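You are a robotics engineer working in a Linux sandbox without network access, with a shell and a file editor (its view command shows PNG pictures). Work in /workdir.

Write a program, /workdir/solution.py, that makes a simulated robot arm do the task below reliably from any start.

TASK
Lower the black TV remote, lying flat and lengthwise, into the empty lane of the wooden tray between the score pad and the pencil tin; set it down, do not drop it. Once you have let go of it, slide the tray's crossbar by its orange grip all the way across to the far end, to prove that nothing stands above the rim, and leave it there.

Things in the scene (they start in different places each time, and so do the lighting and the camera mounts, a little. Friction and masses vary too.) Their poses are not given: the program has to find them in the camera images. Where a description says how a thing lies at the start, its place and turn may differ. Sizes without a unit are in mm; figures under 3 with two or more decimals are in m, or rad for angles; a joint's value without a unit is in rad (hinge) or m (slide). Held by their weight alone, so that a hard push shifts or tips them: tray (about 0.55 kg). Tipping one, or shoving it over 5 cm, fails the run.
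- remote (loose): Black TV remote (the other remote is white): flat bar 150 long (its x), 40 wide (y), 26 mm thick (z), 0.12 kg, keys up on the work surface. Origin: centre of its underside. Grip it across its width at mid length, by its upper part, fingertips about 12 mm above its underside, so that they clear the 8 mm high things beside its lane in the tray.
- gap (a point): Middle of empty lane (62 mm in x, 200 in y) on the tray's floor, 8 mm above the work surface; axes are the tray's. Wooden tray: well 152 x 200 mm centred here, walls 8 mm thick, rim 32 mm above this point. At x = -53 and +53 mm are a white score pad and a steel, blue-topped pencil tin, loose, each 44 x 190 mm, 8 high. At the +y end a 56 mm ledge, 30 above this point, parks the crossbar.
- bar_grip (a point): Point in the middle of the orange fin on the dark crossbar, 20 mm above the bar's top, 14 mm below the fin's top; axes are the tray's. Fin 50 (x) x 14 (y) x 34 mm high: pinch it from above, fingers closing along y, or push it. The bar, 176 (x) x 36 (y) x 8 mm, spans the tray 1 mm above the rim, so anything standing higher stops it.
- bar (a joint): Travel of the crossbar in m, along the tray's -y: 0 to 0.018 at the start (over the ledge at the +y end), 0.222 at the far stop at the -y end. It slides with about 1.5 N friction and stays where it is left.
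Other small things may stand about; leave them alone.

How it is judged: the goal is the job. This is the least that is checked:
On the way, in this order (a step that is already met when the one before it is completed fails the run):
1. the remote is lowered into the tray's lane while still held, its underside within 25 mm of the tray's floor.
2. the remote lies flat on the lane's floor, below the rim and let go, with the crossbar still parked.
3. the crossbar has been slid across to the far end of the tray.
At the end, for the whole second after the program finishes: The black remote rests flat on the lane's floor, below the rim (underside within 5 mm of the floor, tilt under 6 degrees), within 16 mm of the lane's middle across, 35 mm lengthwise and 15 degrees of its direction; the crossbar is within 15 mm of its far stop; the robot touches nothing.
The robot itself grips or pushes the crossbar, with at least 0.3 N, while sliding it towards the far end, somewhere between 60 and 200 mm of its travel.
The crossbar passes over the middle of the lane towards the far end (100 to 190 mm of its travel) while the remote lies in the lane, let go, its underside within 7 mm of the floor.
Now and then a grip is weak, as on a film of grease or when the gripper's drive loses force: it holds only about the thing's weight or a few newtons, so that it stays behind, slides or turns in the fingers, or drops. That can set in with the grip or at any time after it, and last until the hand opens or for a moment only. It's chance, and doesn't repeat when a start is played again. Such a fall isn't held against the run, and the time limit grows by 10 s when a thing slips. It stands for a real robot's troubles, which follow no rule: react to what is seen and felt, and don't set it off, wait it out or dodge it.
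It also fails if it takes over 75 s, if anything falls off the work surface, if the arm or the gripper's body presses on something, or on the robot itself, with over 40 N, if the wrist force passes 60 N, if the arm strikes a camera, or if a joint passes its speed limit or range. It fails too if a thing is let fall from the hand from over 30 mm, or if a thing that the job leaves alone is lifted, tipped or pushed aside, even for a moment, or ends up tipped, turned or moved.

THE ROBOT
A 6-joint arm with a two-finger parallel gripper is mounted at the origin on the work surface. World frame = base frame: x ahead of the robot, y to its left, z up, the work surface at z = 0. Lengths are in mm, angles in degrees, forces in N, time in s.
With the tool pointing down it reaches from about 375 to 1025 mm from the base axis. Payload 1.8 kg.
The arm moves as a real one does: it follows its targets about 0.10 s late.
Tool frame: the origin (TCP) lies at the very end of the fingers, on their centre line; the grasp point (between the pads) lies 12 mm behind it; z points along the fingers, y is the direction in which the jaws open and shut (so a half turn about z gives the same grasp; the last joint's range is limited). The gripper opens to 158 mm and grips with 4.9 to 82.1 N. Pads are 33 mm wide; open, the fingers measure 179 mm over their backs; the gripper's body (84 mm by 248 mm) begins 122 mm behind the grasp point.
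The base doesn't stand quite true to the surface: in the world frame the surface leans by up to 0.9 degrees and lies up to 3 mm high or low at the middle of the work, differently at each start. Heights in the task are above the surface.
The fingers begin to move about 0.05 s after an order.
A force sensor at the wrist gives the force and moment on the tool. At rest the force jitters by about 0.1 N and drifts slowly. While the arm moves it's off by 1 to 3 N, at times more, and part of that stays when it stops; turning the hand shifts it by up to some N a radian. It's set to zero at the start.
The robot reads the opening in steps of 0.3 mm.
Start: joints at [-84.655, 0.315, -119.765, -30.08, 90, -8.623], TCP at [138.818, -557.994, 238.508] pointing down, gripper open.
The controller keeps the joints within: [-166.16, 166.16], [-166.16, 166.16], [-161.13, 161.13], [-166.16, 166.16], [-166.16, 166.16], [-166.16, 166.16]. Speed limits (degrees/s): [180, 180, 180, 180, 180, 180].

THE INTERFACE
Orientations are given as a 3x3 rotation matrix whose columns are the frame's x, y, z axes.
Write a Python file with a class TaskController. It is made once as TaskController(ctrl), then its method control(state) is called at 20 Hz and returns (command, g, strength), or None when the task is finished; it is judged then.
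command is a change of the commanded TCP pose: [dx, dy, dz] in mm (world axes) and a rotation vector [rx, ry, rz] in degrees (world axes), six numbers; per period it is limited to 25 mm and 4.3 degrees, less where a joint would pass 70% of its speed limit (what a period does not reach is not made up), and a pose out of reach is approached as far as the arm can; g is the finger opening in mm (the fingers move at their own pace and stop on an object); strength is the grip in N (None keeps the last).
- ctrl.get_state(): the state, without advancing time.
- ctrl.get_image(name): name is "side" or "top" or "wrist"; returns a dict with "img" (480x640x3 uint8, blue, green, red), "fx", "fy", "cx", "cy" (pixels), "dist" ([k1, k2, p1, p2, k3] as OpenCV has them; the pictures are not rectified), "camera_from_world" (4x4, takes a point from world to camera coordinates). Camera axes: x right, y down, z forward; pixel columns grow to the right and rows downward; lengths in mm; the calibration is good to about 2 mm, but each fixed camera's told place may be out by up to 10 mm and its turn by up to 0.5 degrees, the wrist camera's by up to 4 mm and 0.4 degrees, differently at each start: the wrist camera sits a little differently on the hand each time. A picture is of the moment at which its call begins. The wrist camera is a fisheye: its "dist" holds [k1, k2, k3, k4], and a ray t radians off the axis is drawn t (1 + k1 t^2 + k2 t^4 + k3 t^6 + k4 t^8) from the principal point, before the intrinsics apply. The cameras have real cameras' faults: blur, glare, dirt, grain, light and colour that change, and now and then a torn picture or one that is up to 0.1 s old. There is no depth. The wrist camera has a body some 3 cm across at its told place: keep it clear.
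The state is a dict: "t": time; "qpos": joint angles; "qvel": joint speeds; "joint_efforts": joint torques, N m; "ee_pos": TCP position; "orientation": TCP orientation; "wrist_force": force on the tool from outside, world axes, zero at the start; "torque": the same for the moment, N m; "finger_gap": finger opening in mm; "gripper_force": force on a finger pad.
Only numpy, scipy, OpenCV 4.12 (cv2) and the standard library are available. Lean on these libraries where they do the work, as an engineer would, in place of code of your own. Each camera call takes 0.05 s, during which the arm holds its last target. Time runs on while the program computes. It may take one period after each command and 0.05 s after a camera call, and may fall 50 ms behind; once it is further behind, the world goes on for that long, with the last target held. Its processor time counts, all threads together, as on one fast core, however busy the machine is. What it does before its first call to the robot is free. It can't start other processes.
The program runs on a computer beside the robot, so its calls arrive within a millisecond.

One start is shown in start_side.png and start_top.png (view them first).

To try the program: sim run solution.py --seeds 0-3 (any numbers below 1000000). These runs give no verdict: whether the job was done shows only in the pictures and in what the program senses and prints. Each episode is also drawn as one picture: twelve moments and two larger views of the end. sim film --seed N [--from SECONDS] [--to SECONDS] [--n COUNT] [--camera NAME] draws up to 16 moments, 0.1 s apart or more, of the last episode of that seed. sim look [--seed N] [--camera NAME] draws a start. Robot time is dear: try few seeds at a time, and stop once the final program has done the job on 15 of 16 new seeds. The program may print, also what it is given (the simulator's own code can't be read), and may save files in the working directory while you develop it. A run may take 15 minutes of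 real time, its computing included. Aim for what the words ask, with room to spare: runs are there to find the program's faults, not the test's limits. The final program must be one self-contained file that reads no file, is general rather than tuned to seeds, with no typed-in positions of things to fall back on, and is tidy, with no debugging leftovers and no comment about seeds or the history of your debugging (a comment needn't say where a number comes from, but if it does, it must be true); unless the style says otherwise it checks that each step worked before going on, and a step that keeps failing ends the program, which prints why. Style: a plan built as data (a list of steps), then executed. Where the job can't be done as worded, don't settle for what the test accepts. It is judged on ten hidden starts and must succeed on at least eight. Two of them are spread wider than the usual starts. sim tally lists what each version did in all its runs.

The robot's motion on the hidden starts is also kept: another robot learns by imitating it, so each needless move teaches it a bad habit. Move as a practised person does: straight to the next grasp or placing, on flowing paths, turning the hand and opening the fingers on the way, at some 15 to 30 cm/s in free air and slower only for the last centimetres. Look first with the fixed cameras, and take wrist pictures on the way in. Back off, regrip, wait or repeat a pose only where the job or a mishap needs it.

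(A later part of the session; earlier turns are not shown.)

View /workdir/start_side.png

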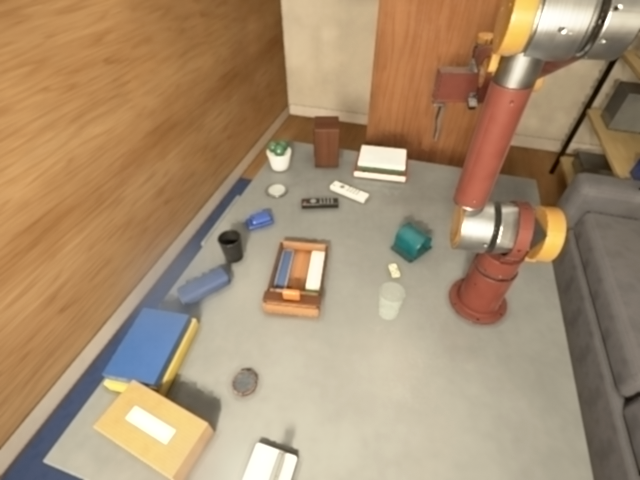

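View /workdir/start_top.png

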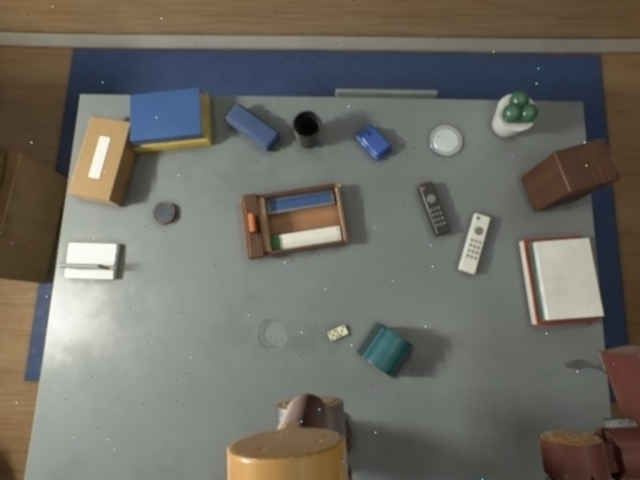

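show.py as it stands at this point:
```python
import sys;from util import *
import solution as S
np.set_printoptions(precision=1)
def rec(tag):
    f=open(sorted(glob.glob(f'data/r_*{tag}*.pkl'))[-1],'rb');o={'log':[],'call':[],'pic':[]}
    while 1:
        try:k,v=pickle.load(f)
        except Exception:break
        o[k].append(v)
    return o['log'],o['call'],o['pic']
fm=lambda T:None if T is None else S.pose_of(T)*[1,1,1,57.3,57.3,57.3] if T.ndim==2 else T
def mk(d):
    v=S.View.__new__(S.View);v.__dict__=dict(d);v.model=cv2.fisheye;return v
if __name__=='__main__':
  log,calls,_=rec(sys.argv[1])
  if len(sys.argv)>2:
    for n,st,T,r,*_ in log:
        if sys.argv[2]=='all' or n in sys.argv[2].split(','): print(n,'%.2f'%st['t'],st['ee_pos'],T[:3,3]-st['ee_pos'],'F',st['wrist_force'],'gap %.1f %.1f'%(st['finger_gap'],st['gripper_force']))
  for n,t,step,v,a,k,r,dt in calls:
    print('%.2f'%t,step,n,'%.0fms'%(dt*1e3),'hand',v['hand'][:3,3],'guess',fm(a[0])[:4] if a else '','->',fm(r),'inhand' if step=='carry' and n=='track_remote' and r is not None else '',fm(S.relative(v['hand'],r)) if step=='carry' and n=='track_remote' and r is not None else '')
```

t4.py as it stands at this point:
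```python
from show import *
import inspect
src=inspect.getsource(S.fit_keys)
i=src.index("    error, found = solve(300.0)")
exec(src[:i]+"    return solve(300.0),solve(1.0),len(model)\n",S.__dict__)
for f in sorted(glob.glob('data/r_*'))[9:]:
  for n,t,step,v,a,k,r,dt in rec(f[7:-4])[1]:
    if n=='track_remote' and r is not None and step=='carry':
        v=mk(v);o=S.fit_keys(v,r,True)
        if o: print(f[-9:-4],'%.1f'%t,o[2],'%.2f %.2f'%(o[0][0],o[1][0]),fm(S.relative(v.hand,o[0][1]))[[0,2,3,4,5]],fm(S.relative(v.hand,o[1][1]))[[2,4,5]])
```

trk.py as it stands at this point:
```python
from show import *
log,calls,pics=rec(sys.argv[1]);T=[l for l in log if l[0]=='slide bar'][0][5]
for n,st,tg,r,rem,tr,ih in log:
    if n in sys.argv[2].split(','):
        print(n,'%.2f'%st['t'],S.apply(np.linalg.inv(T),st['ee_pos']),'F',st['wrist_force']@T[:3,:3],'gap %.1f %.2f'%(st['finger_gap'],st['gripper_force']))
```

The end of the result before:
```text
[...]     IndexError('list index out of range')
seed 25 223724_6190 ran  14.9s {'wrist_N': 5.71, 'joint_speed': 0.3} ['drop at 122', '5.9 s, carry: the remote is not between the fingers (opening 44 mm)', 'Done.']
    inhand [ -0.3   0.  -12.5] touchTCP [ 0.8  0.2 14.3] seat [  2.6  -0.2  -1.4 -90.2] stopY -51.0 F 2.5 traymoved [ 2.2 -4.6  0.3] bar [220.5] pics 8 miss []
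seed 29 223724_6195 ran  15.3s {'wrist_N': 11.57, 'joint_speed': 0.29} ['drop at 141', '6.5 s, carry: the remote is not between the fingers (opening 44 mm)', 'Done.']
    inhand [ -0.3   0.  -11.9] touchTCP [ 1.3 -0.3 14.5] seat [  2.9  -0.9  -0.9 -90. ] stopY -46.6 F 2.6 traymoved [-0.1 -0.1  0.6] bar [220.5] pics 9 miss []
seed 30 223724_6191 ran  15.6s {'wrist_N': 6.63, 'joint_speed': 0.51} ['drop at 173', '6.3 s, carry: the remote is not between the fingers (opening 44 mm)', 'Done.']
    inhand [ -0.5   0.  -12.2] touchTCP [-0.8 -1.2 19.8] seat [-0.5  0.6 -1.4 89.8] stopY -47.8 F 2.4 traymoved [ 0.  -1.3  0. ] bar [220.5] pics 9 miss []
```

```bash
cd /workdir; python3 show.py _6191 | cut -c1-230 | tail -12; python3 t4.py | grep -E "_6191|28783|25929|25934|25930|30925"; python3 trk.py _6191 "set down,release" | tail -7; python3 - <<'E'
from show import *
log,calls,pics=rec('_6185')
cv2.imwrite('m.png',grid([p[3]['img'] for p in pics if p[0]=='wrist'][-4:],2))
E
```

View /workdir/m.png

```text
6.71 carry track_remote 16ms hand [461.9 109.5 120. ] guess [452.1  13.9   2.1 126. ] -> [453.5  21.9  20.5 123.5 -14.   -6.7] inhand [  83.6  -27.2  -99.6 -159.   -14.    -6.7]
6.71 carry track_remote 8ms hand [461.9 109.5 120. ] guess [453.5  21.9  20.5 123.5] -> [453.5  21.8  20.5 123.6 -14.   -6.7] inhand [  83.7  -27.2  -99.6 -158.9  -14.    -6.7]
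6.71 carry track_tray 12ms hand [461.9 109.5 120. ] guess [461.6 186.2  10.1   4. ] -> [469.8 196.8   4.3   2.8   0.    0. ]  
7.28 reach remote track_remote 8ms hand [464.2  76.4 116.1] guess [453.5  21.8  20.5 123.6] -> [453.6  17.4  22.2 124.5 -13.8  -6.9]  
7.47 reach remote track_remote 8ms hand [466.3  38.9 116.9] guess [453.5  19.6  21.3 124. ] -> [453.8  17.1  22.6 124.3 -13.9  -6.9]  
9.82 carry track_remote 8ms hand [459.3 154.9 109.7] guess [458.8 156.8  96.8 100.1] -> [458.  157.3  95.  100.6  -3.6   0.7] inhand [  -1.7   -0.6  -14.8 -179.5   -0.1   -0. ]
9.82 carry track_tray 12ms hand [459.3 154.9 109.7] guess [469.8 196.8   4.3   2.8] -> [468.4 192.5   6.6   3.5   0.    0. ]  
10.03 carry track_remote 12ms hand [463.4 184.7 108.1] guess [462.4 186.6  93.4  95.6] -> [465.6 187.4  93.6  95.3  -2.4  -6.4] inhand [  -2.2    2.5  -14.6 -179.8   -1.3   -6.8]
10.03 carry track_tray 16ms hand [463.4 184.7 108.1] guess [469.8 196.8   4.3   2.8] -> [468.6 191.4   6.4   3.3   0.    0. ]  
12.28 reach fin track_remote 12ms hand [457.  347.3 102.6] guess [470.2 192.7  11.5  93.4] -> [467.9 192.5   5.2  93.1  -0.1  -0.2]  
15.57 withdraw track_tray 12ms hand [468.8 158.  103.7] guess [468.5 192.    6.5   3.4] -> [468.6 190.7   6.6   3.5   0.    0. ]  
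15.57 withdraw track_bar 0ms hand [468.8 158.  103.7] guess [468.6 190.7   6.6   3.5] -> 220.5  
25929 4.9 14 0.08 0.08 [ -1.7 -80.   -0.7  -0.1  -0.1] [-79.4  -0.6   0.5]
25929 4.9 14 0.08 0.08 [ -1.7 -80.   -0.7  -0.1  -0.1] [-79.4  -0.6   0.5]
25929 11.1 11 0.10 0.09 [  80.6 -103.3   17.9  -10.2   -2.1] [-102.6  -10.9   -3. ]
25929 11.1 11 0.10 0.09 [  80.6 -103.3   17.9  -10.2   -2.1] [-102.5  -10.9   -3. ]
25929 13.9 10 0.14 0.14 [  0.5 -14.3   0.1  -0.3  -7.3] [-14.3  -0.1  -8.1]
25929 14.1 11 0.10 0.09 [  1.1 -14.4   0.   -1.5  -6.7] [-14.4  -1.5  -6.9]
25930 5.6 14 0.06 0.06 [ 99.6 -90.3 169.2 -17.8   7.6] [-89.5 -18.1   7.6]
25930 5.6 14 0.06 0.06 [ 99.6 -90.3 169.2 -17.8   7.6] [-89.5 -18.1   7.6]
25930 8.8 13 0.13 0.08 [ -0.8 -13.3 179.7  -0.    0. ] [-13.2  -0.1   5.7]
25930 9.0 13 0.11 0.07 [ -0.7 -13.3 179.8  -0.    0. ] [-13.1   0.    4.9]
25934 4.8 13 0.05 0.05 [  -0.5  -79.6 -179.6    0.1   -0.1] [-78.7   0.9  -0.5]
25934 4.8 13 0.05 0.05 [  -0.5  -79.6 -179.6    0.1   -0.1] [-78.8   0.8  -0.5]
25934 10.6 13 0.14 0.05 [ 99.8 -92.4 175.8  -0.1  -0.1] [-99.3   8.    0.7]
25934 10.6 13 0.14 0.05 [ 99.8 -92.4 175.8  -0.1  -0.1] [-99.3   8.1   0.6]
25934 17.8 13 0.06 0.06 [ -2.  -13.1 180.   -0.   -0. ] [-13.6  -1.3  -0.1]
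28783 6.0 11 0.09 0.08 [ -0.4 -13.6  -0.4   0.1   0. ] [-14.3   1.    0.8]
28783 6.2 11 0.07 0.05 [ -0.3 -13.5  -0.3   0.1   0. ] [-14.2   1.    0.7]
28783 6.8 14 0.04 0.04 [  2.1 -88.3  -0.3   0.1   0. ] [-88.2  -0.    0.4]
28783 6.8 14 0.04 0.04 [  2.1 -88.3  -0.3   0.1   0. ] [-88.2  -0.    0.4]
28783 9.0 11 0.07 0.05 [  1.2 -13.2  -0.2   0.    0. ] [-13.6   0.6   1. ]
28783 9.2 11 0.07 0.05 [  1.2 -13.1  -0.2   0.    0. ] [-13.6   0.7   0.9]
30925 6.8 14 0.06 0.06 [ 24.1 -84.1 173.   12.   -1.6] [-83.3  12.6  -0.7]
30925 6.8 14 0.07 0.06 [ 24.1 -84.1 173.   12.   -1.6] [-83.2  12.6  -0.7]
30925 9.1 13 0.09 0.06 [   0.3  -13.7 -180.     0.    -0. ] [-14.   -1.3  -3.2]
30925 9.3 13 0.09 0.06 [   0.3  -13.7 -180.     0.    -0. ] [-14.1  -1.4  -3.1]
_6191 6.7 14 0.05 0.05 [  83.7  -99.6 -158.9  -14.    -6.7] [-99.7 -13.9  -7. ]
_6191 6.7 14 0.05 0.05 [  83.7  -99.6 -158.9  -14.    -6.7] [-99.7 -13.9  -6.9]
_6191 9.8 13 0.14 0.06 [  -1.7  -14.9 -179.5   -0.1   -0. ] [-15.1  -1.8  -6.6]
_6191 10.0 13 0.07 0.07 [  -2.3  -14.8 -179.7   -1.3   -6.8] [-14.9  -1.7  -7.3]
set down 10.72 [-3.1 -0.9 24.4] F [-0.6 -0.  -3.5] gap 39.7 15.99
set down 10.78 [-2.6 -1.2 22.7] F [-0.2 -0.4 -3.1] gap 39.7 15.99
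set down 10.82 [-1.8 -1.1 22. ] F [-0.3 -0.  -1.8] gap 39.7 15.99
set down 10.88 [-1.4 -1.1 21.3] F [-0.2  0.2 -1.4] gap 39.7 15.99
set down 10.93 [-1.3 -1.3 20.3] F [-0.1 -0.2 -1.5] gap 39.7 15.99
release 10.97 [-0.8 -1.2 19.8] F [-1.3 -0.7  3.9] gap 39.7 16.00
release 11.03 [ 0.2 -1.  19.7] F [-2.4  0.3 10.2] gap 39.7 16.01
```

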